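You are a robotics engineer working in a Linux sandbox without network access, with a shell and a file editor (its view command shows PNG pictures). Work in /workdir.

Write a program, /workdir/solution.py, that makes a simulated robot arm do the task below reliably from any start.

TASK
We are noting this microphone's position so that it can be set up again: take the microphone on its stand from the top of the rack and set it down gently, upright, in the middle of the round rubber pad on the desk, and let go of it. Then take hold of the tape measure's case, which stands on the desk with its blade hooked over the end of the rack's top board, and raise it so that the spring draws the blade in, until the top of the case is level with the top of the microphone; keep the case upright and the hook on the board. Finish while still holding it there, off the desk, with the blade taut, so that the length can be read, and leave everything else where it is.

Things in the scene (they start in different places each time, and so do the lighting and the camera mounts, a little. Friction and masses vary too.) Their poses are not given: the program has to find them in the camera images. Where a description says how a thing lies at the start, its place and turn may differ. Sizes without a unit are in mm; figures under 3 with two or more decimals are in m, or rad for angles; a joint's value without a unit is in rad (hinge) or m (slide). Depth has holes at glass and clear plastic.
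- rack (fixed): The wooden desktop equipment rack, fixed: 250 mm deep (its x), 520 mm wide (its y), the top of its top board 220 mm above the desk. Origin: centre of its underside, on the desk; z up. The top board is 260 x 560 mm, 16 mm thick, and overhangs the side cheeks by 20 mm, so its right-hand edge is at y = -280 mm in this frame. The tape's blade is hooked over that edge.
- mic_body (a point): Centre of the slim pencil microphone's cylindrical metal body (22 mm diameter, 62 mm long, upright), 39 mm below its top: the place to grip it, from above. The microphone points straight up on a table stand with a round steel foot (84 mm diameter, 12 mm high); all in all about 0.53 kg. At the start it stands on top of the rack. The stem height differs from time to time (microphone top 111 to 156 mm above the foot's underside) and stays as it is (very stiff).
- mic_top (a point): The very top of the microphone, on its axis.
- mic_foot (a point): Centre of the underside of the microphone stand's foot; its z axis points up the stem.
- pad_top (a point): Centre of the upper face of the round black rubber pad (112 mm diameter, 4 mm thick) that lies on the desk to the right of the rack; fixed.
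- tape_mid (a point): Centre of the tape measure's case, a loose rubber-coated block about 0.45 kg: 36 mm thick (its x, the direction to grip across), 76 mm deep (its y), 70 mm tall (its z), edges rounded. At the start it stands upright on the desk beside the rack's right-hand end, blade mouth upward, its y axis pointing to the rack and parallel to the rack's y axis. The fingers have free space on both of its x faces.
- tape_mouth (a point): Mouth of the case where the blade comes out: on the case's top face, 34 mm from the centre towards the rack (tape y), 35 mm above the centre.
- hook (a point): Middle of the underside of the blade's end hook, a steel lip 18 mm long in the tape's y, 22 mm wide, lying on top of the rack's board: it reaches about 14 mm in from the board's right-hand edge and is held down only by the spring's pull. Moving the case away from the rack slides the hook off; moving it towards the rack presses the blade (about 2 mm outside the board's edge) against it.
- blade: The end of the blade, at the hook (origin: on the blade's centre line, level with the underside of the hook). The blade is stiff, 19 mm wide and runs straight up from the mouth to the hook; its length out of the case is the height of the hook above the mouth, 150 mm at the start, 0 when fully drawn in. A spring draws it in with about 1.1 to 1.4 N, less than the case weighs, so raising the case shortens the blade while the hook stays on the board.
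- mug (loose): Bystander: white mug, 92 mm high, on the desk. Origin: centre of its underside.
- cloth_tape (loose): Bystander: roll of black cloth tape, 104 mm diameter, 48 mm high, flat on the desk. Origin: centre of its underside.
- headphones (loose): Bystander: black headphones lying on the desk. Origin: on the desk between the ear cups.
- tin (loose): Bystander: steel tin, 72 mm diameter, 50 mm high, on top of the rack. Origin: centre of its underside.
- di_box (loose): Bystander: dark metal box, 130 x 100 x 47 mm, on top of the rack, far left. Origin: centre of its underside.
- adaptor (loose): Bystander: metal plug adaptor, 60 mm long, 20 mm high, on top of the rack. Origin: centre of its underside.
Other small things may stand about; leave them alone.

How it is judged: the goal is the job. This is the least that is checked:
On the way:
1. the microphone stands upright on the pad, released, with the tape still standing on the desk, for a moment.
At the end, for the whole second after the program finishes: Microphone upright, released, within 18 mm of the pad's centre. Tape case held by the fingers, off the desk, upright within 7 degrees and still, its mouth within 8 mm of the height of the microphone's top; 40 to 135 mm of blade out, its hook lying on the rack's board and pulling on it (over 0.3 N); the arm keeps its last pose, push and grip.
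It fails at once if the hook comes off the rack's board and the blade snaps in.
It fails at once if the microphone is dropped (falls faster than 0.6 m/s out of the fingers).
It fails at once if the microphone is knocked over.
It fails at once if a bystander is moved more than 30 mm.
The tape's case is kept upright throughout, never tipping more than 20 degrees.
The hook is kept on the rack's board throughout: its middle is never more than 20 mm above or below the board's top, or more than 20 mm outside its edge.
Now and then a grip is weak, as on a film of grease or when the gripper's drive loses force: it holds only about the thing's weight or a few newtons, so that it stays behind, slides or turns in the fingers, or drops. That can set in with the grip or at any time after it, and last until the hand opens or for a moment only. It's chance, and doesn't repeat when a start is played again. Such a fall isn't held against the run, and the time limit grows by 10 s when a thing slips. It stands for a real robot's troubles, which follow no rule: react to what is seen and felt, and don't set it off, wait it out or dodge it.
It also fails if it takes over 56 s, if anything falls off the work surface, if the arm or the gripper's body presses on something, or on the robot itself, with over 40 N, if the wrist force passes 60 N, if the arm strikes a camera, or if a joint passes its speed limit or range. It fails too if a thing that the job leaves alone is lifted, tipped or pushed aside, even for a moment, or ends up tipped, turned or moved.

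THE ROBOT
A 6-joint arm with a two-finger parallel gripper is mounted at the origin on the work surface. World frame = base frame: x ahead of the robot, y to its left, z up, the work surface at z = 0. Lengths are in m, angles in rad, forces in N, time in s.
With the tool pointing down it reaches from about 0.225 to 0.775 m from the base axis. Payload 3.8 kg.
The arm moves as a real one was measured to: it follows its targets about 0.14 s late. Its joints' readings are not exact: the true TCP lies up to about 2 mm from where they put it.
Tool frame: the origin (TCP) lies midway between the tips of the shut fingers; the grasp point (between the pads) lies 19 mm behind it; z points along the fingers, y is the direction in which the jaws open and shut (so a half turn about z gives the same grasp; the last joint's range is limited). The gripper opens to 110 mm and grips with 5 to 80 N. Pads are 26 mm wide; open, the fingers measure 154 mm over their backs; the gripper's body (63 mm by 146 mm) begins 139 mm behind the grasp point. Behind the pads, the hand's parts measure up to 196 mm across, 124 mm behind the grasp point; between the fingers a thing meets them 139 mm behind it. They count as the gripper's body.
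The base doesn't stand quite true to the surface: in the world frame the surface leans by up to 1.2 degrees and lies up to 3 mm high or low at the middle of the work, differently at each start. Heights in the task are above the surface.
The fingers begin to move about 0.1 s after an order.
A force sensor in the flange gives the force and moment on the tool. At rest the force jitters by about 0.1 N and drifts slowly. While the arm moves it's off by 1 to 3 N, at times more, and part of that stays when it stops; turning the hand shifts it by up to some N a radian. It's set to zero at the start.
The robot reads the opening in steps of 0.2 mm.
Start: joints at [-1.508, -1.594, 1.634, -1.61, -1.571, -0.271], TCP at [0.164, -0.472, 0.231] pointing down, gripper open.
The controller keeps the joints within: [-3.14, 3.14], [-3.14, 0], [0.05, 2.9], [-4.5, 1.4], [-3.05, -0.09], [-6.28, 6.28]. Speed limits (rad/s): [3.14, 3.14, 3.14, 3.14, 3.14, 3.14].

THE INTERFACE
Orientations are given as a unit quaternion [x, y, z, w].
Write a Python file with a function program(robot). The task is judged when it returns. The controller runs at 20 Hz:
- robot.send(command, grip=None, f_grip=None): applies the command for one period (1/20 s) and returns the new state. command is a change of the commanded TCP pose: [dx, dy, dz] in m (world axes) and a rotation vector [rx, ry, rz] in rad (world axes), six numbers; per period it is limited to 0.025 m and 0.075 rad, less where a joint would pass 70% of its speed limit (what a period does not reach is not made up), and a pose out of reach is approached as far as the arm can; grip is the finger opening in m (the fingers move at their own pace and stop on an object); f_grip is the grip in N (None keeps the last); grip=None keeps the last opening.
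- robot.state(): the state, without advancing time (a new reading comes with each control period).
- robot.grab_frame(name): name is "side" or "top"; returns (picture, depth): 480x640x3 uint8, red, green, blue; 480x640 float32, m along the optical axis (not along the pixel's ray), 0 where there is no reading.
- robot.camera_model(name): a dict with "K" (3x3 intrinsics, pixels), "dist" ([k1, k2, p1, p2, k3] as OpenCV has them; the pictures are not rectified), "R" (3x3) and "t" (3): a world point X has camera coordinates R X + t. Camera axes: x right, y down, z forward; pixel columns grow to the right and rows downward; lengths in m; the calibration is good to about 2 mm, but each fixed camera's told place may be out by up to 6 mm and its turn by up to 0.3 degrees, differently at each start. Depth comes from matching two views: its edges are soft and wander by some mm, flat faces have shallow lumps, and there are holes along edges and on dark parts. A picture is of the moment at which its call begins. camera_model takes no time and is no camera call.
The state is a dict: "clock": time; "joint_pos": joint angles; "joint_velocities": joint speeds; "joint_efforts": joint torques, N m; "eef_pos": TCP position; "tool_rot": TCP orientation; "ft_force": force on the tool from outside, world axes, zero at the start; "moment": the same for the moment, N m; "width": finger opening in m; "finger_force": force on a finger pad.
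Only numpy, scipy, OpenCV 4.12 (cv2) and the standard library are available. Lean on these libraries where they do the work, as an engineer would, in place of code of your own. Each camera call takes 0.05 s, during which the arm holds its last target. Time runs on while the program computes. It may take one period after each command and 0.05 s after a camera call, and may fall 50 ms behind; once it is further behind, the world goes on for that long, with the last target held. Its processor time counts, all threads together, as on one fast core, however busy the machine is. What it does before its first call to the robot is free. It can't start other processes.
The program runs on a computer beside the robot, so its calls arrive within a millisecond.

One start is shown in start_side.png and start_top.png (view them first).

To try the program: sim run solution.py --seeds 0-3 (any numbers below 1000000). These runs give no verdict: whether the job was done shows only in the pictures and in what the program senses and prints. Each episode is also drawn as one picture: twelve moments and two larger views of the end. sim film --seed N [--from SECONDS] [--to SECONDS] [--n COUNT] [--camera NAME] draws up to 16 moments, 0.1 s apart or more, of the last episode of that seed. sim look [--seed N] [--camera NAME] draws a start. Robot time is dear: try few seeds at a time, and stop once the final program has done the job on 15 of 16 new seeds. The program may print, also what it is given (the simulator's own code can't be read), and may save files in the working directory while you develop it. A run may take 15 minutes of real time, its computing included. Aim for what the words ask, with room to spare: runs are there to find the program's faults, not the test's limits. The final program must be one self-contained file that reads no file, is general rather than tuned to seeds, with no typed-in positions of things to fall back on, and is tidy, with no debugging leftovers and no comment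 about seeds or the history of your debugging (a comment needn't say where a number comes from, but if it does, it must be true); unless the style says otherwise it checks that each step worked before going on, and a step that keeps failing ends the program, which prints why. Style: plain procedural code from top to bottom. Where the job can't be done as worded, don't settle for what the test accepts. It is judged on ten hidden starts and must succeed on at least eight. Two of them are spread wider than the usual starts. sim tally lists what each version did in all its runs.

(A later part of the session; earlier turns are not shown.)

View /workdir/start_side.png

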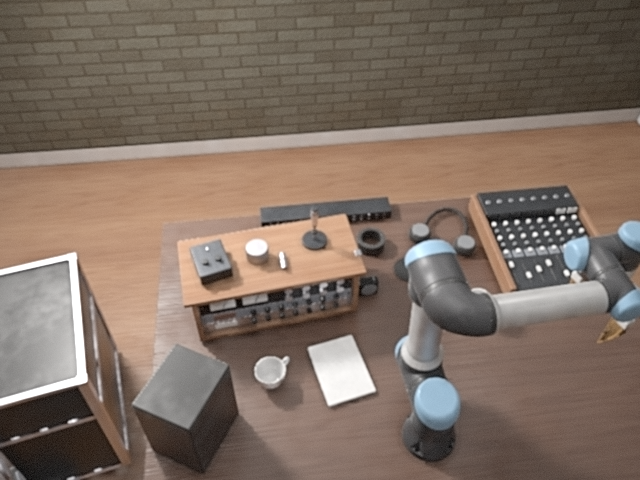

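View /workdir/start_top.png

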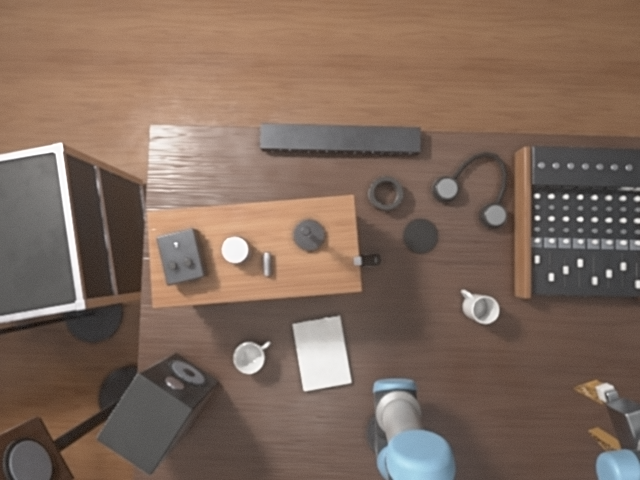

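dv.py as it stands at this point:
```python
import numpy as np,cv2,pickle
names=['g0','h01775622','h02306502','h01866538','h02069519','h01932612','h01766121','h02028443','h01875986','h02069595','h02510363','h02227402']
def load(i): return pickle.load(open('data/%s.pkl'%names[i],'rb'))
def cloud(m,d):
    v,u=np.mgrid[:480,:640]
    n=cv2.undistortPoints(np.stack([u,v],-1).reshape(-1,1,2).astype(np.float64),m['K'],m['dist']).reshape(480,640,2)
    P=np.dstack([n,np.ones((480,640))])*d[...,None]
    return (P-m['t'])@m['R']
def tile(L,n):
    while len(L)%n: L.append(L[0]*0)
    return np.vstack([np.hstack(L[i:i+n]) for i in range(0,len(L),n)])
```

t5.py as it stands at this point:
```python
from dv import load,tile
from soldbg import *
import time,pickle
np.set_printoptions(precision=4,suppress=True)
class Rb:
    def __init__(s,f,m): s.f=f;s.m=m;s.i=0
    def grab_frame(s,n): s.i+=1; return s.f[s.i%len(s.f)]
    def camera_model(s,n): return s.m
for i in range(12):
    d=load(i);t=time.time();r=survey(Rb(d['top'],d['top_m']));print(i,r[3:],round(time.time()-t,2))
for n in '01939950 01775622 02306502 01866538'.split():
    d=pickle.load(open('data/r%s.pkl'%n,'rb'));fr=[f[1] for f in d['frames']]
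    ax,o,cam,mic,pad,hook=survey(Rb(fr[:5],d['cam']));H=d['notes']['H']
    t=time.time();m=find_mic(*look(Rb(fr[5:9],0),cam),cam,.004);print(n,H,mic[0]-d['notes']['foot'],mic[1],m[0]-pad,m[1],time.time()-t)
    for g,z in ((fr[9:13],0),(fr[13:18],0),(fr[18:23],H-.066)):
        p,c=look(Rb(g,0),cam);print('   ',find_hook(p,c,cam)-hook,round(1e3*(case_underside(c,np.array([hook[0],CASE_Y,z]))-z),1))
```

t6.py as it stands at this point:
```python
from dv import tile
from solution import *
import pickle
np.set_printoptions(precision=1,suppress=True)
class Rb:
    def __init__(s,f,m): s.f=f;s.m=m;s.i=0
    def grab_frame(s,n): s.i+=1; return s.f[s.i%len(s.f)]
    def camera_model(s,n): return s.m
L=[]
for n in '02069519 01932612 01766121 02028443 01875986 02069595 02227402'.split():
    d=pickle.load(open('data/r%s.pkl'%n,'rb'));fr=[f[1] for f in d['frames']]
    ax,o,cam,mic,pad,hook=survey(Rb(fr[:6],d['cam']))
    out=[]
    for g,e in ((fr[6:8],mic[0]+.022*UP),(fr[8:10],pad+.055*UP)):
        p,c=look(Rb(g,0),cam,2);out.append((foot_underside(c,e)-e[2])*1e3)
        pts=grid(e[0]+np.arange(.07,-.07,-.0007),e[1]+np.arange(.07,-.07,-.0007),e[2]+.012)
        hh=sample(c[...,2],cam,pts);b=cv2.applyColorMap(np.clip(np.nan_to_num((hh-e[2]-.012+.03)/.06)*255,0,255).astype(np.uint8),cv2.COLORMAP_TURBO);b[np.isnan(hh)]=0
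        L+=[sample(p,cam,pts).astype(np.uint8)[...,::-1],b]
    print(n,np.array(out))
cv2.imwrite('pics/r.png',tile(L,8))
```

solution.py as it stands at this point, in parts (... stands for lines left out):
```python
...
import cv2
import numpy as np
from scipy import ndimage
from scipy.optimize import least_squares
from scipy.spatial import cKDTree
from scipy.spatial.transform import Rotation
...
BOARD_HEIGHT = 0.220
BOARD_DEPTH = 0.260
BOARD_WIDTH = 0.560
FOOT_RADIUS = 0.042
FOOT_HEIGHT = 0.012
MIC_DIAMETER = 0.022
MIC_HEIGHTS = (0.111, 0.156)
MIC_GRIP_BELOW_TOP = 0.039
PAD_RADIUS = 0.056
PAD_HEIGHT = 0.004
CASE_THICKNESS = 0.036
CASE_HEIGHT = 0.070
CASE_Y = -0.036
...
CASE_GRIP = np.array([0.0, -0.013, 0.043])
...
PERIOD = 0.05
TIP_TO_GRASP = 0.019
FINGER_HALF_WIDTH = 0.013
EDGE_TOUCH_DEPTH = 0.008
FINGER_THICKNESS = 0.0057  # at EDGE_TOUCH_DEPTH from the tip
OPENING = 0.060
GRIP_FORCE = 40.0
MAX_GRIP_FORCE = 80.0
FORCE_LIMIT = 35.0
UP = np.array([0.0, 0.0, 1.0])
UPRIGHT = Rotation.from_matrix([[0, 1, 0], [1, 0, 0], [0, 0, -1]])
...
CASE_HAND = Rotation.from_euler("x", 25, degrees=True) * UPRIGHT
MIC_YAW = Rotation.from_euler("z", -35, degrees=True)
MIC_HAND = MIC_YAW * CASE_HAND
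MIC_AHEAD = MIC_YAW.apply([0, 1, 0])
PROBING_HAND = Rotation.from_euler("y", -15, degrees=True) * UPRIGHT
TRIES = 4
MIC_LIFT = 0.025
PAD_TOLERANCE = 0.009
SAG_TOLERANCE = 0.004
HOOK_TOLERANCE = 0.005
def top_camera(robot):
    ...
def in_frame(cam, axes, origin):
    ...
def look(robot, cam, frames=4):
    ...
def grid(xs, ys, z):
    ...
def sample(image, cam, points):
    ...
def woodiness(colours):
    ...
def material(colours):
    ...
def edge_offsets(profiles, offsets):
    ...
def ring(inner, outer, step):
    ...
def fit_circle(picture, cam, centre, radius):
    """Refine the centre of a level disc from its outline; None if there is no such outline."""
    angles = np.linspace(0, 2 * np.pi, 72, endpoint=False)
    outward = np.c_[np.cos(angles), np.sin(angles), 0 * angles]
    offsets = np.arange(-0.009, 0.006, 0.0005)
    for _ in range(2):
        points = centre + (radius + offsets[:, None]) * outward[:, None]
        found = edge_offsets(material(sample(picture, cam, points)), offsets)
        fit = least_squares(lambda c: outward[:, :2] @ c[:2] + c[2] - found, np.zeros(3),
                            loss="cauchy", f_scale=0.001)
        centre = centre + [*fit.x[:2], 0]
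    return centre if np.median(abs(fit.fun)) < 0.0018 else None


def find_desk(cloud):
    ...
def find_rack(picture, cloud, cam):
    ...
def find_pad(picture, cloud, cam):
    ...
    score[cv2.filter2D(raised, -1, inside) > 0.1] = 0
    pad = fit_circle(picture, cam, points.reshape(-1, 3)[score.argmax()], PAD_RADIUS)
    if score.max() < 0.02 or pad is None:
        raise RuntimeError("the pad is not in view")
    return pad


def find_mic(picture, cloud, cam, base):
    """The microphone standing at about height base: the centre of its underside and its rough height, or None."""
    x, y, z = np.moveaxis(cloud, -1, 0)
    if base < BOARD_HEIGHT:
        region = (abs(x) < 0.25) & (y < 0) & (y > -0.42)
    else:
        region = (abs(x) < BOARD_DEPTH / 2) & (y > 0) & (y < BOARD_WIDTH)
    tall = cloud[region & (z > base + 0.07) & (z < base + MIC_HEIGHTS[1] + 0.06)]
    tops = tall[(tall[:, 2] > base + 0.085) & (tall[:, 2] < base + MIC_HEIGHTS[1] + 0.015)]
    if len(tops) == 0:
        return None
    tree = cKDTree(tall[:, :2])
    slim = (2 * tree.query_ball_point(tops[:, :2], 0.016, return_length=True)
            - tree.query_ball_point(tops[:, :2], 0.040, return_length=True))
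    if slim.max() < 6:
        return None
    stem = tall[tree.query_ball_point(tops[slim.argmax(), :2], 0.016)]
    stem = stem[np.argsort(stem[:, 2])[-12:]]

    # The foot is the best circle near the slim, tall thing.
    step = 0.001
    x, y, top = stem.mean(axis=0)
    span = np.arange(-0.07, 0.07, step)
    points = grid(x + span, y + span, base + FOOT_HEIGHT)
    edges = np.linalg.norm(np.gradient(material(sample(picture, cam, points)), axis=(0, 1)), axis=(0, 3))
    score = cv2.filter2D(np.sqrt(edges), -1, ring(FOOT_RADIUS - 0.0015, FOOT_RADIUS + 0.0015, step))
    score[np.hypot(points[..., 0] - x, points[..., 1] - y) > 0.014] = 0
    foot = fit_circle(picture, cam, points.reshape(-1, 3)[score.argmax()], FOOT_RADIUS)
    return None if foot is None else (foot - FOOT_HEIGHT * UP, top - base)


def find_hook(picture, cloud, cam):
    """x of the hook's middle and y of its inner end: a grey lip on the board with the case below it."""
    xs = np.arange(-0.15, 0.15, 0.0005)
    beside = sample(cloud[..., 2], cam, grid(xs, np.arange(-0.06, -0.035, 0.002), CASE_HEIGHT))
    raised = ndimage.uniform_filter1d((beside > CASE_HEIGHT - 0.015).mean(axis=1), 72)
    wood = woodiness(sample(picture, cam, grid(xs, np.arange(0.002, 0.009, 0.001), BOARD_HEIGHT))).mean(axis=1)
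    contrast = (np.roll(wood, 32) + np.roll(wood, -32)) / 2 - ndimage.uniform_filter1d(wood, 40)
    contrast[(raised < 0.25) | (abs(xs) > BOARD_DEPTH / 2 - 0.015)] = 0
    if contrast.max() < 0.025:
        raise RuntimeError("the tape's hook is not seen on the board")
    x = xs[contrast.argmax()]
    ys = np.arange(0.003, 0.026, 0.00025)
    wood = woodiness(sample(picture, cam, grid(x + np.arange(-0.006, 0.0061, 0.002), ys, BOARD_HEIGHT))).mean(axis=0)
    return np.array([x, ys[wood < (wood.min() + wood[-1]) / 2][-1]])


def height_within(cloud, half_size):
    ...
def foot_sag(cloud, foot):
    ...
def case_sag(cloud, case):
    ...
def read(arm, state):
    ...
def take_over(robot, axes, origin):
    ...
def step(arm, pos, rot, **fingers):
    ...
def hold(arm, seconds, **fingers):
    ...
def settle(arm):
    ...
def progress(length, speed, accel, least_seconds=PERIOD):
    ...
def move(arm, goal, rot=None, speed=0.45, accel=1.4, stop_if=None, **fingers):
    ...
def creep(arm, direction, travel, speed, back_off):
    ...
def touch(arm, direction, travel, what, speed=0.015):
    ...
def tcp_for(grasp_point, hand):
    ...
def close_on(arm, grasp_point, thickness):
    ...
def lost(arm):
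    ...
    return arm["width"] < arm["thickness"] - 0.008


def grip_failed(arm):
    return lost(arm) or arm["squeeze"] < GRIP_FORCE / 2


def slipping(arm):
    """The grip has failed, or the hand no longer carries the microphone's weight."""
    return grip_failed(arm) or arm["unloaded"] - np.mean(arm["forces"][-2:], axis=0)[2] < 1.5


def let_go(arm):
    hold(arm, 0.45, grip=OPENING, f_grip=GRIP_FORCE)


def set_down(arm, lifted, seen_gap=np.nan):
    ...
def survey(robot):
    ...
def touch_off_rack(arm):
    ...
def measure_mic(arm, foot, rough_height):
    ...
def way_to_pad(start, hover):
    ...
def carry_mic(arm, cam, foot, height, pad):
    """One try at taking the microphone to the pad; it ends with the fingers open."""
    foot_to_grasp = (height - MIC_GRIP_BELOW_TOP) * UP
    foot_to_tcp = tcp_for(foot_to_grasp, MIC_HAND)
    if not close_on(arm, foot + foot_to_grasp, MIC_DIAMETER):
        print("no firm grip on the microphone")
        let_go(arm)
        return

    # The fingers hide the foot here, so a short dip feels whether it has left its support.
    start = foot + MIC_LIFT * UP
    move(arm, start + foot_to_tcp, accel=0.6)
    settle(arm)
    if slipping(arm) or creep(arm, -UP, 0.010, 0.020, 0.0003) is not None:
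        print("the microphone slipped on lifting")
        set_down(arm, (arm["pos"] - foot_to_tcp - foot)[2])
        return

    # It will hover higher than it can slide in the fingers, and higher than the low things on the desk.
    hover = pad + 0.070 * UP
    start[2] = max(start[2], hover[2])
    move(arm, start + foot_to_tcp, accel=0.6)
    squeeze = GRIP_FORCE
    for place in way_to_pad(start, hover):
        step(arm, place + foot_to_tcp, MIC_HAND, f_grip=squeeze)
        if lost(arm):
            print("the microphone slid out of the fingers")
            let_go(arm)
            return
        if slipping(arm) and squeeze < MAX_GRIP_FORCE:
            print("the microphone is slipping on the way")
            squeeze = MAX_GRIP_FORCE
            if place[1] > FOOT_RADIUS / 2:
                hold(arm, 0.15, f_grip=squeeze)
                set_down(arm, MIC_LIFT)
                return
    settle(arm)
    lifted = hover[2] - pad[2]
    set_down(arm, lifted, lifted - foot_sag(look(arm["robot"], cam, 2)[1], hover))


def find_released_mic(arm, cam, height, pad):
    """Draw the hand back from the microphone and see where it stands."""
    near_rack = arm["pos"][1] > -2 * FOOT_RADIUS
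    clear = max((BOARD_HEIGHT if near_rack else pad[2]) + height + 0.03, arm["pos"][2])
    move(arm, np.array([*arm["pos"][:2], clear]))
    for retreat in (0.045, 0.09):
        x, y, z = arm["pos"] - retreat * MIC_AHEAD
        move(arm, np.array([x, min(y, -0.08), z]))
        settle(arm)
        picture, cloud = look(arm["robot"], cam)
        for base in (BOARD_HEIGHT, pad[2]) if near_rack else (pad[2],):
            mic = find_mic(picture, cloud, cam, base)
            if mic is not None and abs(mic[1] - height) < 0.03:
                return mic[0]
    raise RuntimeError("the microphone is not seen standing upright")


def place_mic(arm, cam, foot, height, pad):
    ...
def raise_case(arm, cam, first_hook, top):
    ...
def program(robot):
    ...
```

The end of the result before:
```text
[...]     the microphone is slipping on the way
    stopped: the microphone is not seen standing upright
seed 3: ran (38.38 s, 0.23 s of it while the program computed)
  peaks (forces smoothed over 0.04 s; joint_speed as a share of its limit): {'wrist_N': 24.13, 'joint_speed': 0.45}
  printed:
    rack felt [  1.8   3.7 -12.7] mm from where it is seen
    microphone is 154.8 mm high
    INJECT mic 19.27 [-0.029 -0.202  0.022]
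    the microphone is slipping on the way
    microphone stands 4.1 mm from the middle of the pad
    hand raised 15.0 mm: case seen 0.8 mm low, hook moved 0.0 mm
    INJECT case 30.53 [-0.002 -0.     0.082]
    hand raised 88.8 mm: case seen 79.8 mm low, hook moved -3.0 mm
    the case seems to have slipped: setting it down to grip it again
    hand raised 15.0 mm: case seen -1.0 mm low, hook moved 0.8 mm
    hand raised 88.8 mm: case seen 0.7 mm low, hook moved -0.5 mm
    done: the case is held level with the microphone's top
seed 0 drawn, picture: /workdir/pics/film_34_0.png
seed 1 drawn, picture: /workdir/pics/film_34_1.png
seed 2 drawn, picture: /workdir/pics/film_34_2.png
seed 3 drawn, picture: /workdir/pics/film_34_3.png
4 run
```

```bash
cd /workdir; sim film --seed 0 --from 26 --to 36.8 --n 12 --camera top;  sim film --seed 1 --from 18.6 --to 23.4 --n 12 --camera side
```

View /workdir/pics/film_34_0.png

View /workdir/pics/film_34_1.png

View /workdir/pics/film_34_2.png

```text
picture: /workdir/pics/part_2_0.png
picture: /workdir/pics/part_3_1.png
```

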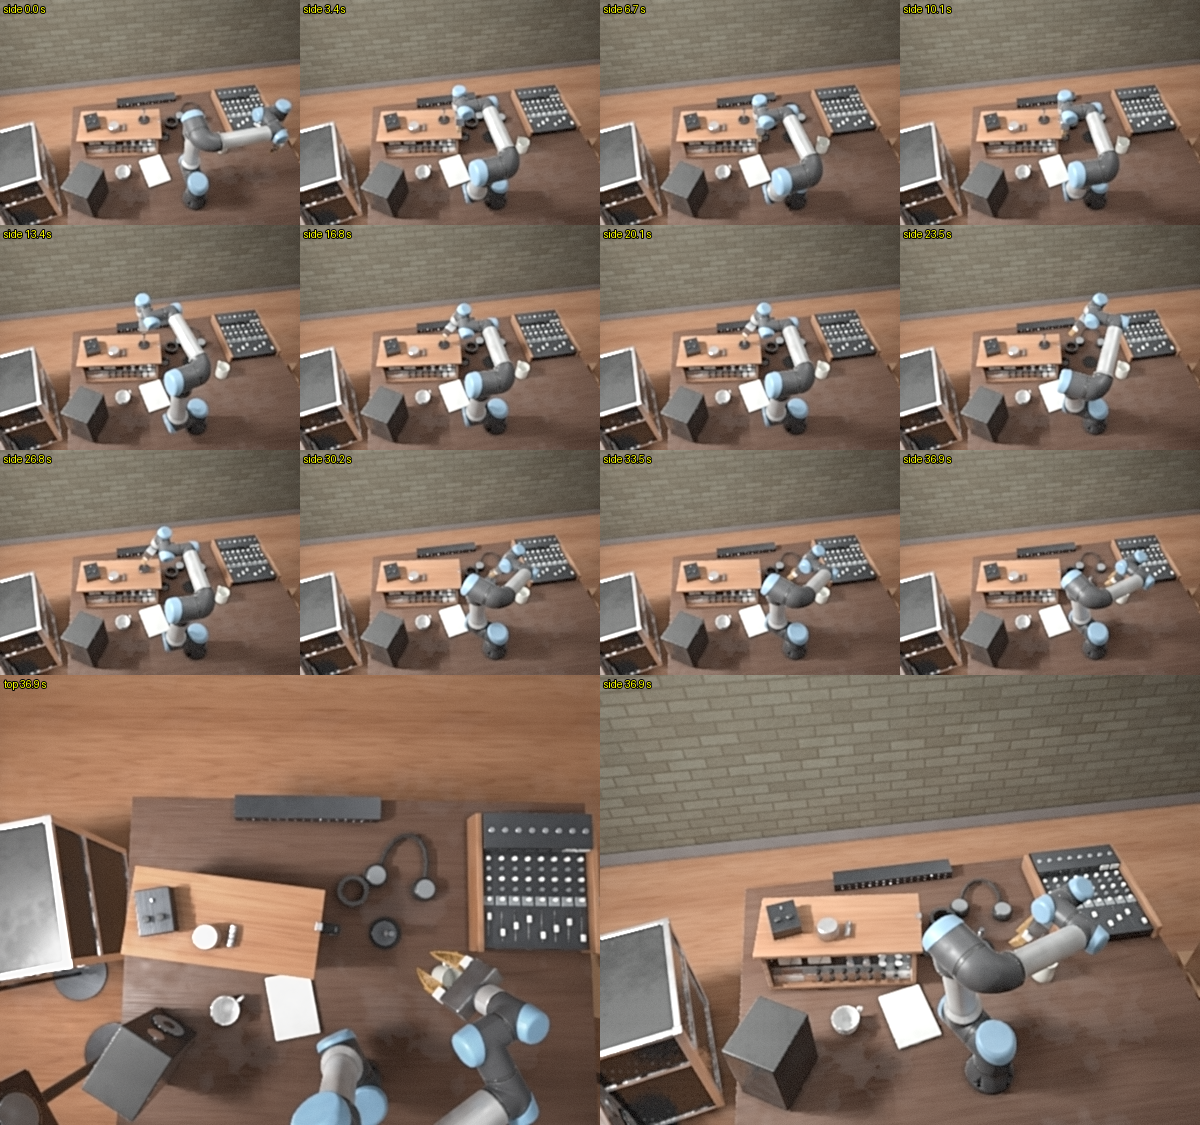

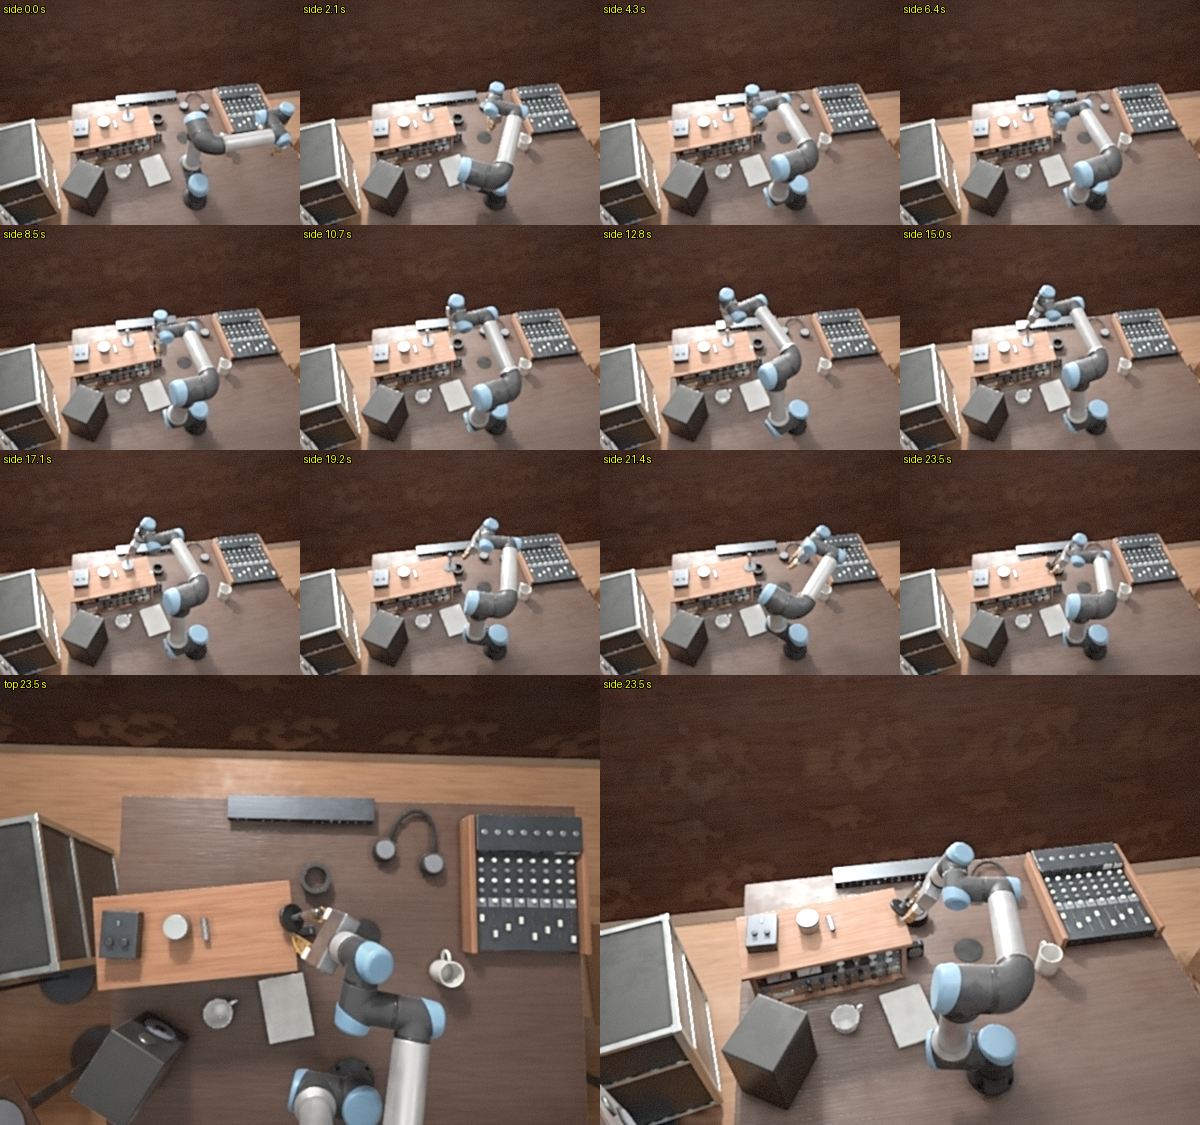

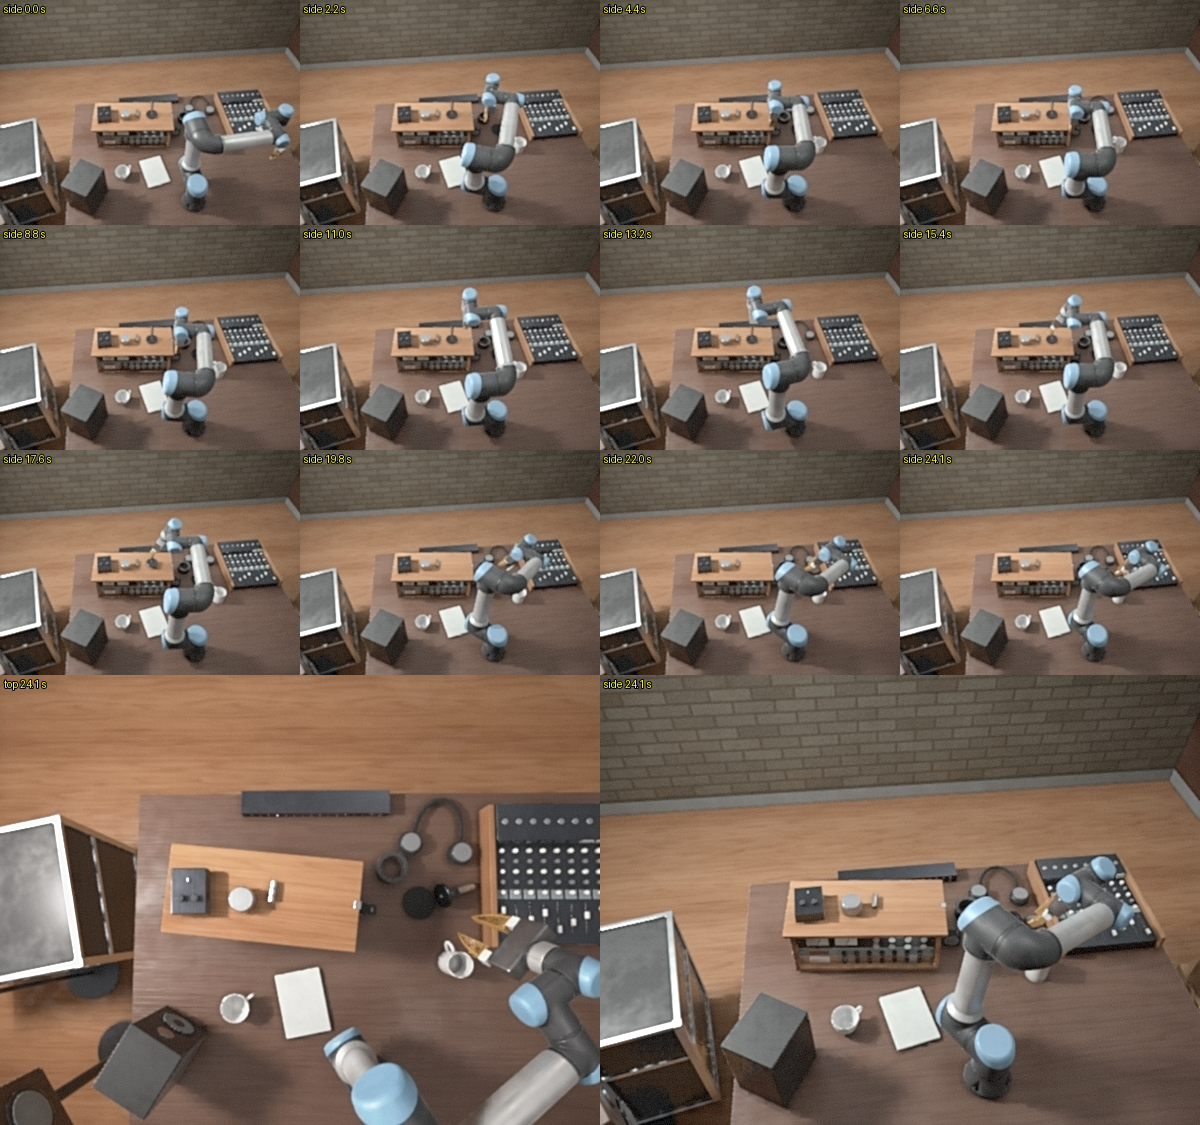

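```bash
cd /workdir; python3 - <<'E'
s=open('solution.py').read()
def rep(a,b):
    global s
    assert s.count(a)==1,(a,s.count(a)); s=s.replace(a,b)
a=s.index('def find_mic(');b=s.index('def find_hook(')
s=s[:a]+'''def find_stems(cloud, base):
    """The tips of the slimmest things that are as tall as a microphone standing at height base, best first."""
    x, y, z = np.moveaxis(cloud, -1, 0)
    if base < BOARD_HEIGHT:
        region = (abs(x) < 0.25) & (y < -FOOT_RADIUS) & (y > -0.42)
    else:
        region = (abs(x) < BOARD_DEPTH / 2) & (y > -MIC_DIAMETER) & (y < BOARD_WIDTH)
    tall = cloud[region & (z > base + 0.07) & (z < base + MIC_HEIGHTS[1] + 0.06)]
    tops = tall[(tall[:, 2] > base + 0.08) & (tall[:, 2] < base + MIC_HEIGHTS[1] + 0.015)]
    tree = cKDTree(tall[:, :2])
    slim = (2 * tree.query_ball_point(tops[:, :2], 0.016, return_length=True)
            - tree.query_ball_point(tops[:, :2], 0.040, return_length=True))
    tips = []
    while len(tips) < 5 and slim.max(initial=0) >= 6:
        best = tops[slim.argmax(), :2]
        stem = tall[tree.query_ball_point(best, 0.016)]
        tips.append(stem[np.argsort(stem[:, 2])[-12:]].mean(axis=0))
        slim[np.linalg.norm(tops[:, :2] - best, axis=1) < 0.03] = 0
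    return tips


def find_mic(picture, cloud, cam, base):
    """The microphone standing at about height base: the centre of its underside and its rough height, or None."""
    step = 0.001
    span = np.arange(-0.07, 0.07, step)
    for x, y, top in find_stems(cloud, base):
        points = grid(x + span, y + span, base + FOOT_HEIGHT)
        edges = np.linalg.norm(np.gradient(material(sample(picture, cam, points)), axis=(0, 1)), axis=(0, 3))
        score = cv2.filter2D(np.sqrt(edges), -1, ring(FOOT_RADIUS - 0.003, FOOT_RADIUS + 0.001, step))
        score[np.hypot(points[..., 0] - x, points[..., 1] - y) > 0.014] = 0
        centre = fit_circle(picture, cam, points.reshape(-1, 3)[score.argmax()], FOOT_RADIUS)
        if centre is None:
            continue
        on_foot = np.linalg.norm(points - centre, axis=-1) < FOOT_RADIUS
        if np.mean(abs(sample(cloud[..., 2], cam, points)[on_foot] - centre[2]) < 0.012) > 0.35:
            return centre - FOOT_HEIGHT * UP, top - base
    return None


'''+s[b:]
rep('''def slipping(arm):
    """The grip has failed, or the hand no longer carries the microphone's weight."""
    return grip_failed(arm) or arm["unloaded"] - np.mean(arm["forces"][-2:], axis=0)[2] < 1.5
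''','''def weight_gone(arm):
    """The hand does not carry the microphone's weight."""
    return arm["unloaded"] - np.mean(arm["forces"][-2:], axis=0)[2] < 1.5
''')
rep('''    if slipping(arm) or creep(arm, -UP, 0.010, 0.020, 0.0003) is not None:
        print("the microphone slipped on lifting")
        set_down(arm, (arm["pos"] - foot_to_tcp - foot)[2])
        return
''','''    if weight_gone(arm) or creep(arm, -UP, 0.010, 0.020, 0.0003) is not None:
        print("the microphone slipped on lifting")
        let_go(arm)
        return
    if grip_failed(arm):
        print("the grip on the microphone has faded")
        set_down(arm, MIC_LIFT)
        return
''')
rep('''        if slipping(arm) and squeeze < MAX_GRIP_FORCE:
            print("the microphone is slipping on the way")
            squeeze = MAX_GRIP_FORCE
            if place[1] > FOOT_RADIUS / 2:
                hold(arm, 0.15, f_grip=squeeze)
                set_down''','''        if squeeze < MAX_GRIP_FORCE and (grip_failed(arm) or weight_gone(arm)):
            print("the microphone is slipping on the way")
            squeeze = MAX_GRIP_FORCE
            x, y, _ = arm["tcp"] - foot_to_tcp
            if y > FOOT_RADIUS / 2:
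                # Still over the board: stop short of its edge and stand it there.
                move(arm, np.array([x, max(y, FOOT_RADIUS), start[2]]) + foot_to_tcp, accel=8, f_grip=squeeze)
                hold(arm, 0.2)
                set_down''')
rep("clear = max((BOARD_HEIGHT if near_rack else pad[2]) + height + 0.03, arm[\"pos\"][2])","clear = max(BOARD_HEIGHT + height + 0.03 if near_rack else MIC_HEIGHTS[1] + 0.05, arm[\"pos\"][2])")
open('solution.py','w').write(s)
d=s.replace("    return centre if np.med","    print('circle',radius,round(np.median(abs(fit.fun))*1e3,2),round(fit.x[2]*1e3,2),end=' ')\n    return centre if np.med").replace("        if np.mean(abs(sample(","        print('onfoot',np.mean(abs(sample(cloud[..., 2], cam, points)[on_foot] - centre[2]) < 0.012).round(2),end=' ')\n        if np.mean(abs(sample(").replace("    return tips","    print('tips',len(tips),end=' ')\n    return tips")
open('soldbg.py','w').write(d)
E
cat > t5.py <<'E'
from dv import load,tile
from soldbg import *
import time,pickle
np.set_printoptions(precision=4,suppress=True)
class Rb:
    def __init__(s,f,m): s.f=f;s.m=m;s.i=0
    def grab_frame(s,n): s.i+=1; return s.f[s.i%len(s.f)]
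    def camera_model(s,n): return s.m
for i in range(12):
    d=load(i);r=survey(Rb(d['top'],d['top_m']));print(i,r[3][0])
    print('   none on desk:',find_mic(*look(Rb(d['top'],0),r[2]),r[2],.004))
for ns,k,sl in (('01939950 01775622 02306502 01866538',5,slice(5,9)),('02069519 01932612 01766121 02028443 01875986 02069595 02227402',6,slice(10,14))):
  for n in ns.split():
    d=pickle.load(open('data/r%s.pkl'%n,'rb'));fr=[f[1] for f in d['frames']]
    ax,o,cam,mic,pad,hook=survey(Rb(fr[:k],d['cam']));print()
    v=look(Rb(fr[sl],0),cam);m=find_mic(*v,cam,.004);print(n,mic[1].round(3),m[0]-pad,m[1].round(3),find_mic(*v,cam,.22))
E
python3 t5.py
```

```text
tips 1 circle 0.042 0.89 -2.48 onfoot 0.82 circle 0.056 0.45 -3.2 0 [0.0277 0.1093 0.22  ]
tips 0    none on desk: None
tips 1 circle 0.042 0.35 -1.71 onfoot 0.76 circle 0.056 0.61 -2.08 1 [0.0547 0.1498 0.22  ]
tips 0    none on desk: None
tips 1 circle 0.042 0.51 -3.47 onfoot 0.81 circle 0.056 0.78 -2.89 2 [0.0069 0.1449 0.22  ]
tips 0    none on desk: None
tips 1 circle 0.042 0.67 -2.83 onfoot 0.78 circle 0.056 0.79 -3.26 3 [0.0264 0.1519 0.22  ]
tips 0    none on desk: None
tips 1 circle 0.042 0.65 -2.95 onfoot 0.81 circle 0.056 0.69 -1.88 4 [-0.0137  0.1101  0.22  ]
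tips 0    none on desk: None
tips 1 circle 0.042 0.64 -3.62 onfoot 0.78 circle 0.056 0.48 -3.39 5 [0.0547 0.1086 0.22  ]
tips 0    none on desk: None
tips 1 circle 0.042 0.7 -3.27 onfoot 0.75 circle 0.056 0.62 -1.77 6 [0.0549 0.1677 0.22  ]
tips 0    none on desk: None
tips 1 circle 0.042 0.63 -2.86 onfoot 0.82 circle 0.056 0.46 -3.94 7 [0.0498 0.1586 0.22  ]
tips 0    none on desk: None
tips 1 circle 0.042 0.63 -2.91 onfoot 0.84 circle 0.056 0.36 -4.27 8 [-0.0507  0.1039  0.22  ]
tips 0    none on desk: None
tips 1 circle 0.042 0.72 -3.36 onfoot 0.8 circle 0.056 0.42 -2.98 9 [0.0235 0.0945 0.22  ]
tips 0    none on desk: None
tips 1 circle 0.042 1.0 -2.62 onfoot 0.82 circle 0.056 0.83 -1.57 10 [-0.0104  0.1551  0.22  ]
tips 0    none on desk: None
tips 1 circle 0.042 0.78 -2.77 onfoot 0.8 circle 0.056 0.81 -1.84 11 [-0.0025  0.1075  0.22  ]
tips 0    none on desk: None
tips 1 circle 0.042 0.52 -2.52 onfoot 0.81 circle 0.056 0.38 -3.19 
tips 2 circle 0.042 0.6 1.06 onfoot 0.71 tips 0 01939950 0.112 [-0.003   0.0088  0.    ] 0.108 None
tips 1 circle 0.042 0.34 -1.71 onfoot 0.76 circle 0.056 0.62 -2.04 
tips 1 circle 0.042 0.67 0.63 onfoot 0.7 tips 0 01775622 0.129 [-0.0014  0.0023  0.    ] 0.125 None
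tips 1 circle 0.042 0.53 -3.46 onfoot 0.81 circle 0.056 0.93 -2.83 
tips 1 circle 0.042 0.74 1.5 onfoot 0.75 tips 0 02306502 0.134 [-0.0011  0.0024  0.    ] 0.132 None
tips 1 circle 0.042 0.64 -2.83 onfoot 0.78 circle 0.056 0.84 -3.18 
tips 1 circle 0.042 0.76 0.23 onfoot 0.73 tips 0 01866538 0.147 [-0.0012  0.0054  0.    ] 0.141 None
tips 1 circle 0.042 0.53 -3.01 onfoot 0.81 circle 0.056 0.9 -2.0 
tips 1 circle 0.042 0.68 1.42 onfoot 0.73 tips 0 02069519 0.146 [-0.0001  0.0016  0.    ] 0.14 None
tips 1 circle 0.042 0.59 -3.55 onfoot 0.78 circle 0.056 0.45 -3.47 
tips 1 circle 0.042 0.5 0.21 onfoot 0.72 tips 0 01932612 0.141 [-0.0013  0.003   0.    ] 0.139 None
tips 1 circle 0.042 0.75 -3.17 onfoot 0.74 circle 0.056 0.64 -1.86 
tips 4 circle 0.042 0.72 -0.14 onfoot 0.76 tips 0 01766121 0.145 [0.0026 0.0016 0.    ] 0.142 None
tips 1 circle 0.042 0.62 -2.85 onfoot 0.83 circle 0.056 0.44 -3.91 
tips 4 circle 0.042 0.92 1.7 onfoot 0.71 tips 0 02028443 0.129 [0.0023 0.0015 0.    ] 0.13 None
tips 1 circle 0.042 0.54 -2.99 onfoot 0.84 circle 0.056 0.55 -4.15 
tips 1 circle 0.042 0.94 1.3 onfoot 0.73 tips 0 01875986 0.124 [-0.0004  0.0026  0.    ] 0.12 None
tips 1 circle 0.042 0.65 -3.37 onfoot 0.79 circle 0.056 0.45 -3.02 
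tips 1 circle 0.042 0.75 0.81 onfoot 0.71 tips 0 02069595 0.142 [-0.0004  0.0004  0.    ] 0.139 None
tips 1 circle 0.042 0.75 -2.77 onfoot 0.8 circle 0.056 0.7 -1.95 
tips 1 circle 0.042 0.65 1.41 onfoot 0.75 tips 0 02227402 0.139 [0.0008 0.0022 0.    ] 0.133 None
```

```bash
cd /workdir; sed -i 's/np.median(abs(fit.fun)) < 0.0018/np.median(abs(fit.fun)) < 0.0025/' solution.py; python3 -c "
from solution import *
print(find_stems(np.zeros((480,640,3)),.22), find_stems(np.full((480,640,3),np.nan),0))"
cat > inj2.py <<'E'
PLANS={
 '01939950':[('mic',lambda d:d[2]>.012,999),('case',lambda d:d[2]>.025,3)],
 '01775622':[('mic',lambda d:d[1]<-.06,8)],
 '02306502':[('mic',lambda d:d[2]<-.14,10)],
}
E
cat solution.py inj.py inj2.py > dev.py; sim run dev.py --seeds 0-2
```

```text
[] []
seed 0: ran (45.02 s, 0.22 s of it while the program computed)
  peaks (forces smoothed over 0.04 s; joint_speed as a share of its limit): {'wrist_N': 14.09, 'joint_speed': 0.51}
  printed:
    rack felt [ 0.4 -0.6 -9. ] mm from where it is seen
    microphone is 119.0 mm high
    INJECT mic 17.32 [-0.    -0.     0.015]
    the microphone slipped on lifting
    microphone stands 400.0 mm from the middle of the pad
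    microphone stands 4.3 mm from the middle of the pad
    hand raised 15.0 mm: case seen 1.8 mm low, hook moved 0.0 mm
    INJECT case 36.02 [-0.    -0.     0.027]
    hand raised 53.0 mm: case seen 42.0 mm low, hook moved 2.0 mm
    the case seems to have slipped: setting it down to grip it again
    hand raised 15.0 mm: case seen -0.1 mm low, hook moved 0.5 mm
    hand raised 53.0 mm: case seen 0.9 mm low, hook moved 0.5 mm
    done: the case is held level with the microphone's top
seed 1: ran (39.64 s, 0.19 s of it while the program computed)
  peaks (forces smoothed over 0.04 s; joint_speed as a share of its limit): {'wrist_N': 7.87, 'joint_speed': 0.46}
  printed:
    rack felt [ 2.6 -6.6  3.8] mm from where it is seen
    microphone is 130.8 mm high
    INJECT mic 18.69 [-0.012 -0.072  0.024]
    the microphone is slipping on the way
    microphone stands 362.6 mm from the middle of the pad
    microphone stands 2.7 mm from the middle of the pad
    hand raised 15.0 mm: case seen 1.4 mm low, hook moved -0.3 mm
    hand raised 64.8 mm: case seen 0.7 mm low, hook moved -0.5 mm
    done: the case is held level with the microphone's top
seed 2: ran (29.77 s, 0.17 s of it while the program computed)
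  peaks (forces smoothed over 0.04 s; joint_speed as a share of its limit): {'wrist_N': 12.06, 'joint_speed': 0.46}
  printed:
    rack felt [-1.1 -1.6 -3.5] mm from where it is seen
    microphone is 139.4 mm high
    INJECT mic 19.82 [ 0.003 -0.365 -0.144]
    microphone stands 2.4 mm from the middle of the pad
    hand raised 15.0 mm: case seen 0.8 mm low, hook moved 0.3 mm
    hand raised 73.4 mm: case seen 1.3 mm low, hook moved 0.3 mm
    done: the case is held level with the microphone's top
seed 0 drawn, picture: /workdir/pics/film_37_0.png
seed 1 drawn, picture: /workdir/pics/film_37_1.png
seed 2 drawn, picture: /workdir/pics/film_37_2.png
3 run
```

```bash
cd /workdir; sed -n '1,62p;255,560p' solution.py; awk 'length>120' solution.py
```

```text
"""Move the microphone from the rack to the pad, then hold the tape's case level with the microphone's top.

The top camera finds the things. Its pose is only roughly known, so the shut fingers touch the
rack's corner to tie the picture to the arm, and touch the microphone's top to measure its height.

Positions are in the scene frame: the rack's axes (x to its back, y to its left, z up from the desk),
with the origin on the desk below the middle of the top board's right-hand edge.
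"""
import cv2
import numpy as np
from scipy import ndimage
from scipy.optimize import least_squares
from scipy.spatial import cKDTree
from scipy.spatial.transform import Rotation

# The things
BOARD_HEIGHT = 0.220
BOARD_DEPTH = 0.260
BOARD_WIDTH = 0.560
FOOT_RADIUS = 0.042
FOOT_HEIGHT = 0.012
MIC_DIAMETER = 0.022
MIC_HEIGHTS = (0.111, 0.156)
MIC_GRIP_BELOW_TOP = 0.039
PAD_RADIUS = 0.056
PAD_HEIGHT = 0.004
CASE_THICKNESS = 0.036
CASE_HEIGHT = 0.070
CASE_Y = -0.036
# From the middle of the case's underside to where its weight and the blade's pull balance
CASE_GRIP = np.array([0.0, -0.013, 0.043])

# The hand
PERIOD = 0.05
TIP_TO_GRASP = 0.019
FINGER_HALF_WIDTH = 0.013
EDGE_TOUCH_DEPTH = 0.008
FINGER_THICKNESS = 0.0057  # at EDGE_TOUCH_DEPTH from the tip
OPENING = 0.060
GRIP_FORCE = 40.0
MAX_GRIP_FORCE = 80.0
FORCE_LIMIT = 35.0
UP = np.array([0.0, 0.0, 1.0])
UPRIGHT = Rotation.from_matrix([[0, 1, 0], [1, 0, 0], [0, 0, -1]])
# Leaning away from the rack clears the blade and shows the camera what is held; towards the base it adds reach.
CASE_HAND = Rotation.from_euler("x", 25, degrees=True) * UPRIGHT
MIC_YAW = Rotation.from_euler("z", -35, degrees=True)
MIC_HAND = MIC_YAW * CASE_HAND
MIC_AHEAD = MIC_YAW.apply([0, 1, 0])
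PROBING_HAND = Rotation.from_euler("y", -15, degrees=True) * UPRIGHT

TRIES = 4
MIC_LIFT = 0.025
PAD_TOLERANCE = 0.009
SAG_TOLERANCE = 0.004
HOOK_TOLERANCE = 0.005


# ---------------------------------------------------------------- seeing

def top_camera(robot):
    """The top camera's model, with the direction (x, y, 1) of each pixel."""
    return np.array([x, ys[wood < (wood.min() + wood[-1]) / 2][-1]])


def height_within(cloud, half_size):
    """Height of the surface seen within a box about the origin; NaN if there is none."""
    inside = (abs(cloud) < half_size).all(axis=-1)
    return np.median(cloud[inside, 2]) if inside.sum() >= 8 else np.nan


def foot_sag(cloud, foot):
    """How far the held microphone hangs below where its foot should be, from the side the fingers leave in view."""
    patch = foot + 0.024 * MIC_AHEAD + (FOOT_HEIGHT - 0.03) * UP
    return 0.03 - height_within((cloud - patch) @ MIC_YAW.as_matrix(), [0.02, 0.008, 0.05])


def case_sag(cloud, case):
    """How far the held case hangs below where its underside should be, from its top face."""
    patch = case + [0, -0.005, CASE_HEIGHT - 0.05]
    return 0.05 - height_within(cloud - patch, [0.010, 0.019, 0.07])


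# ---------------------------------------------------------------- moving

def read(arm, state):
    arm["tcp"] = (state["eef_pos"] - arm["origin"]) @ arm["axes"]
    arm["forces"].append(state["ft_force"] @ arm["axes"])
    arm["width"], arm["squeeze"] = state["width"], state["finger_force"]


def take_over(robot, axes, origin):
    """The record of the arm's commanded pose (pos, rot) and latest readings, in the scene frame."""
    state = robot.state()
    arm = {"robot": robot, "axes": axes, "origin": origin, "forces": [],
           "rot": Rotation.from_matrix(axes.T) * Rotation.from_quat(state["tool_rot"])}
    read(arm, state)
    arm["pos"] = arm["tcp"]
    return arm


def step(arm, pos, rot, **fingers):
    """Command a pose for one period."""
    turn = (rot * arm["rot"].inv()).as_rotvec()
    read(arm, arm["robot"].send(np.r_[arm["axes"] @ (pos - arm["pos"]), arm["axes"] @ turn], **fingers))
    arm["pos"], arm["rot"] = pos, rot
    if np.linalg.norm(arm["forces"][-1]) > FORCE_LIMIT:
        arm["robot"].send(np.r_[arm["axes"] @ (arm["tcp"] - pos), 0, 0, 0])
        raise RuntimeError("the hand ran into something")


def hold(arm, seconds, **fingers):
    for _ in range(round(seconds / PERIOD)):
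        step(arm, arm["pos"], arm["rot"], **fingers)


def settle(arm):
    """Wait for the arm to catch up with its command."""
    hold(arm, 0.25)
    if np.linalg.norm(arm["tcp"] - arm["pos"]) > 0.005:
        raise RuntimeError("the arm did not get to where it was sent")


def progress(length, speed, accel, least_seconds=PERIOD):
    """The share of a smooth move that is done after each period."""
    seconds = max(1.5 * length / speed, np.sqrt(6 * length / accel), least_seconds)
    u = np.linspace(0, 1, int(np.ceil(seconds / PERIOD)) + 1)[1:]
    return u * u * (3 - 2 * u)


def move(arm, goal, rot=None, speed=0.45, accel=1.4, stop_if=None, **fingers):
    """Move smoothly in a straight line; False if stop_if(arm) cut the move short."""
    start, start_rot, way = arm["pos"], arm["rot"], goal - arm["pos"]
    turn = np.zeros(3) if rot is None else (rot * start_rot.inv()).as_rotvec()
    for share in progress(np.linalg.norm(way), speed, accel, PERIOD + 1.5 * np.linalg.norm(turn)):
        step(arm, start + share * way, Rotation.from_rotvec(share * turn) * start_rot, **fingers)
        if stop_if is not None and stop_if(arm):
            return False
    return True


def creep(arm, direction, travel, speed, back_off):
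    """Advance slowly until something pushes back, then back off; the TCP at contact, or None."""
    for _ in range(int(travel / speed / PERIOD)):
        step(arm, arm["pos"] + direction * speed * PERIOD, arm["rot"])
        if (np.median(arm["forces"][-8:-1], axis=0) - arm["forces"][-1]) @ direction > 2.5:
            contact = arm["tcp"]
            step(arm, contact - back_off * direction, arm["rot"])
            return contact
    return None


def touch(arm, direction, travel, what, speed=0.015):
    """The TCP at which the shut fingers meet a thing."""
    settle(arm)
    contact = creep(arm, np.array(direction, float), travel, speed, 0.004)
    if contact is None:
        raise RuntimeError(f"felt nothing where {what} should be")
    return contact


# ---------------------------------------------------------------- holding

def tcp_for(grasp_point, hand):
    return grasp_point + hand.apply([0, 0, TIP_TO_GRASP])


def close_on(arm, grasp_point, thickness):
    """Bring the open fingers around a thing and close them; True if they squeeze something that thick."""
    move(arm, tcp_for(grasp_point, arm["rot"]), accel=0.8, grip=OPENING)
    settle(arm)
    arm["unloaded"], arm["thickness"] = np.mean(arm["forces"][-3:], axis=0)[2], thickness
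    hold(arm, 0.5, grip=0.0, f_grip=GRIP_FORCE)
    return abs(arm["width"] - thickness) < 0.005 and arm["squeeze"] > GRIP_FORCE / 2


def lost(arm):
    """The fingers have closed past the thing."""
    return arm["width"] < arm["thickness"] - 0.008


def grip_failed(arm):
    return lost(arm) or arm["squeeze"] < GRIP_FORCE / 2


def weight_gone(arm):
    """The hand does not carry the microphone's weight."""
    return arm["unloaded"] - np.mean(arm["forces"][-2:], axis=0)[2] < 1.5


def let_go(arm):
    hold(arm, 0.45, grip=OPENING, f_grip=GRIP_FORCE)


def set_down(arm, lifted, seen_gap=np.nan):
    """Lower the held thing until it is felt to stand, and let go; the TCP at contact, or None.

    It hangs at most `lifted` above its support; only a gap that was seen is crossed quickly.
    """
    contact = None
    quick = max(min(np.nan_to_num(seen_gap), lifted) - 0.008, 0)
    standing = seen_gap < 0.004 or lost(arm)
    if not standing and move(arm, arm["pos"] - quick * UP, speed=0.12, accel=0.6, stop_if=lost):
        hold(arm, 0.1)
        contact = creep(arm, -UP, lifted - quick + 0.006, 0.009, 0.0003)
        hold(arm, 0.15)
    let_go(arm)
    return contact


# ---------------------------------------------------------------- the steps of the job

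def survey(robot):
    """Find the rack, the microphone, the pad and the hook while the arm is out of the way."""
    world_cam = top_camera(robot)
    for _ in range(TRIES):
        try:
            picture, cloud = look(robot, world_cam, 6)
            axes, origin = find_rack(picture, cloud, world_cam)
            cam, cloud = in_frame(world_cam, axes, origin), (cloud - origin) @ axes
            mic = find_mic(picture, cloud, cam, BOARD_HEIGHT)
            if mic is None:
                raise RuntimeError("the microphone is not seen on the rack")
            return axes, origin, cam, mic, find_pad(picture, cloud, cam), find_hook(picture, cloud, cam)
        except RuntimeError as error:
            reason = error
    raise reason


def touch_off_rack(arm):
    """Feel the board's top, front and right edge, and shift the arm's scene frame to agree with them."""
    front = -BOARD_DEPTH / 2
    move(arm, np.array([front + 0.02, -0.06, BOARD_HEIGHT + 0.06]), UPRIGHT, grip=0.0, f_grip=GRIP_FORCE)
    move(arm, np.array([front + 0.02, 0.018, BOARD_HEIGHT + 0.016]))
    z = touch(arm, -UP, 0.04, "the board's top")[2]
    move(arm, np.array([front - 0.024, 0.018, z + 0.010]))
    move(arm, np.array([front - 0.024, 0.018, z - EDGE_TOUCH_DEPTH]))
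    x = touch(arm, [1, 0, 0], 0.04, "the board's front edge")[0]
    move(arm, np.array([x - 0.008, -0.031, z - EDGE_TOUCH_DEPTH]))
    move(arm, np.array([x + 0.022, -0.031, z - EDGE_TOUCH_DEPTH]))
    y = touch(arm, [0, 1, 0], 0.04, "the board's right edge")[1]
    shift = np.array([x + FINGER_THICKNESS - front, y + FINGER_HALF_WIDTH, z - BOARD_HEIGHT])
    if np.abs(shift[:2]).max() > 0.016:
        raise RuntimeError("the rack is not felt where it is seen")
    arm["origin"], arm["pos"] = arm["origin"] + arm["axes"] @ shift, arm["pos"] - shift
    print(f"rack felt {np.round(shift * 1000, 1)} mm from where it is seen")


def measure_mic(arm, foot, rough_height):
    """Height of the microphone, by touching its top."""
    clear = foot[2] + MIC_HEIGHTS[1] + 0.012
    move(arm, np.array([arm["pos"][0], -0.025, clear]), PROBING_HAND)
    move(arm, np.array([*foot[:2], clear]))
    move(arm, foot + min(rough_height + 0.020, MIC_HEIGHTS[1] + 0.006) * UP)
    height = touch(arm, -UP, 0.045, "the microphone's top", 0.012)[2] - foot[2]
    if not MIC_HEIGHTS[0] - 0.005 < height < MIC_HEIGHTS[1] + 0.005:
        raise RuntimeError(f"the microphone feels {height * 1000:.0f} mm high, which it cannot be")
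    move(arm, foot + (height + 0.012) * UP)
    print(f"microphone is {height * 1000:.1f} mm high")
    return height


def way_to_pad(start, hover):
    """The foot's place in each period: straight across, sinking once it is clear of the board."""
    across = np.outer(progress(np.linalg.norm((hover - start)[:2]), 0.35, 0.9), (hover - start) * [1, 1, 0])
    down = np.outer(progress(abs(hover[2] - start[2]), 0.3, 0.8), (hover - start) * UP)
    delay = np.count_nonzero(start[1] + across[:, 1] > -FOOT_RADIUS - 0.015)
    periods = max(len(across), delay + len(down))
    across = np.pad(across, ((0, periods - len(across)), (0, 0)), "edge")
    down = np.pad(np.r_[np.zeros((delay, 3)), down], ((0, periods - delay - len(down)), (0, 0)), "edge")
    return start + across + down


def carry_mic(arm, cam, foot, height, pad):
    """One try at taking the microphone to the pad; it ends with the fingers open."""
    foot_to_grasp = (height - MIC_GRIP_BELOW_TOP) * UP
    foot_to_tcp = tcp_for(foot_to_grasp, MIC_HAND)
    if not close_on(arm, foot + foot_to_grasp, MIC_DIAMETER):
        print("no firm grip on the microphone")
        let_go(arm)
        return

    # The fingers hide the foot here, so a short dip feels whether it has left its support.
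    start = foot + MIC_LIFT * UP
    move(arm, start + foot_to_tcp, accel=0.6)
    settle(arm)
    if weight_gone(arm) or creep(arm, -UP, 0.010, 0.020, 0.0003) is not None:
        print("the microphone slipped on lifting")
        let_go(arm)
        return
    if grip_failed(arm):
        print("the grip on the microphone has faded")
        set_down(arm, MIC_LIFT)
        return

    # It will hover higher than it can slide in the fingers, and higher than the low things on the desk.
    hover = pad + 0.070 * UP
    start[2] = max(start[2], hover[2])
    move(arm, start + foot_to_tcp, accel=0.6)
    squeeze = GRIP_FORCE
    for place in way_to_pad(start, hover):
        step(arm, place + foot_to_tcp, MIC_HAND, f_grip=squeeze)
        if lost(arm):
            print("the microphone slid out of the fingers")
            let_go(arm)
            return
        if squeeze < MAX_GRIP_FORCE and (grip_failed(arm) or weight_gone(arm)):
            print("the microphone is slipping on the way")
            squeeze = MAX_GRIP_FORCE
            x, y, _ = arm["tcp"] - foot_to_tcp
            if y > FOOT_RADIUS / 2:
                # Still over the board: stop short of its edge and stand it there.
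                move(arm, np.array([x, max(y, FOOT_RADIUS), start[2]]) + foot_to_tcp, accel=8, f_grip=squeeze)
                hold(arm, 0.2)
                set_down(arm, MIC_LIFT)
                return
    settle(arm)
    lifted = hover[2] - pad[2]
    set_down(arm, lifted, lifted - foot_sag(look(arm["robot"], cam, 2)[1], hover))


def find_released_mic(arm, cam, height, pad):
    """Draw the hand back from the microphone and see where it stands."""
    near_rack = arm["pos"][1] > -2 * FOOT_RADIUS
    clear = max(BOARD_HEIGHT + height + 0.03 if near_rack else MIC_HEIGHTS[1] + 0.05, arm["pos"][2])
    move(arm, np.array([*arm["pos"][:2], clear]))
    for retreat in (0.045, 0.09):
        x, y, z = arm["pos"] - retreat * MIC_AHEAD
        move(arm, np.array([x, min(y, -0.08), z]))
        settle(arm)
        picture, cloud = look(arm["robot"], cam)
        for base in (BOARD_HEIGHT, pad[2]) if near_rack else (pad[2],):
            mic = find_mic(picture, cloud, cam, base)
            if mic is not None and abs(mic[1] - height) < 0.03:
                return mic[0]
    raise RuntimeError("the microphone is not seen standing upright")


def place_mic(arm, cam, foot, height, pad):
    """Stand the microphone in the middle of the pad."""
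    for _ in range(TRIES):
        above = tcp_for(foot + (height + 0.032) * UP, MIC_HAND)
        move(arm, np.array([*above[:2], max(above[2], arm["pos"][2])]), MIC_HAND, grip=OPENING)
        carry_mic(arm, cam, foot, height, pad)
        foot = find_released_mic(arm, cam, height, pad)
        miss = np.linalg.norm(foot - pad)
        print(f"microphone stands {miss * 1000:.1f} mm from the middle of the pad")
        if miss < PAD_TOLERANCE:
            return
    raise RuntimeError("could not get the microphone to the middle of the pad")


def raise_case(arm, cam, first_hook, top):
    """Hold the tape's case with its top at the given height and its hook on the board."""
    camera_error = 0.0
    move(arm, np.array([first_hook[0], -0.075, top + 0.04]), CASE_HAND, grip=OPENING)
    for _ in range(TRIES):
        move(arm, np.array([arm["pos"][0], -0.060, CASE_HEIGHT + 0.03]))
        settle(arm)
        hook = find_hook(*look(arm["robot"], cam), cam)
        case = np.array([hook[0], CASE_Y + hook[1] - first_hook[1], 0])
        if not close_on(arm, case + CASE_GRIP, CASE_THICKNESS):
            print("no firm grip on the case")
            let_go(arm)
            continue
        start = arm["pos"][2]

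        # A short lift shows that the case comes along, and returns it to its first distance from the rack.
```

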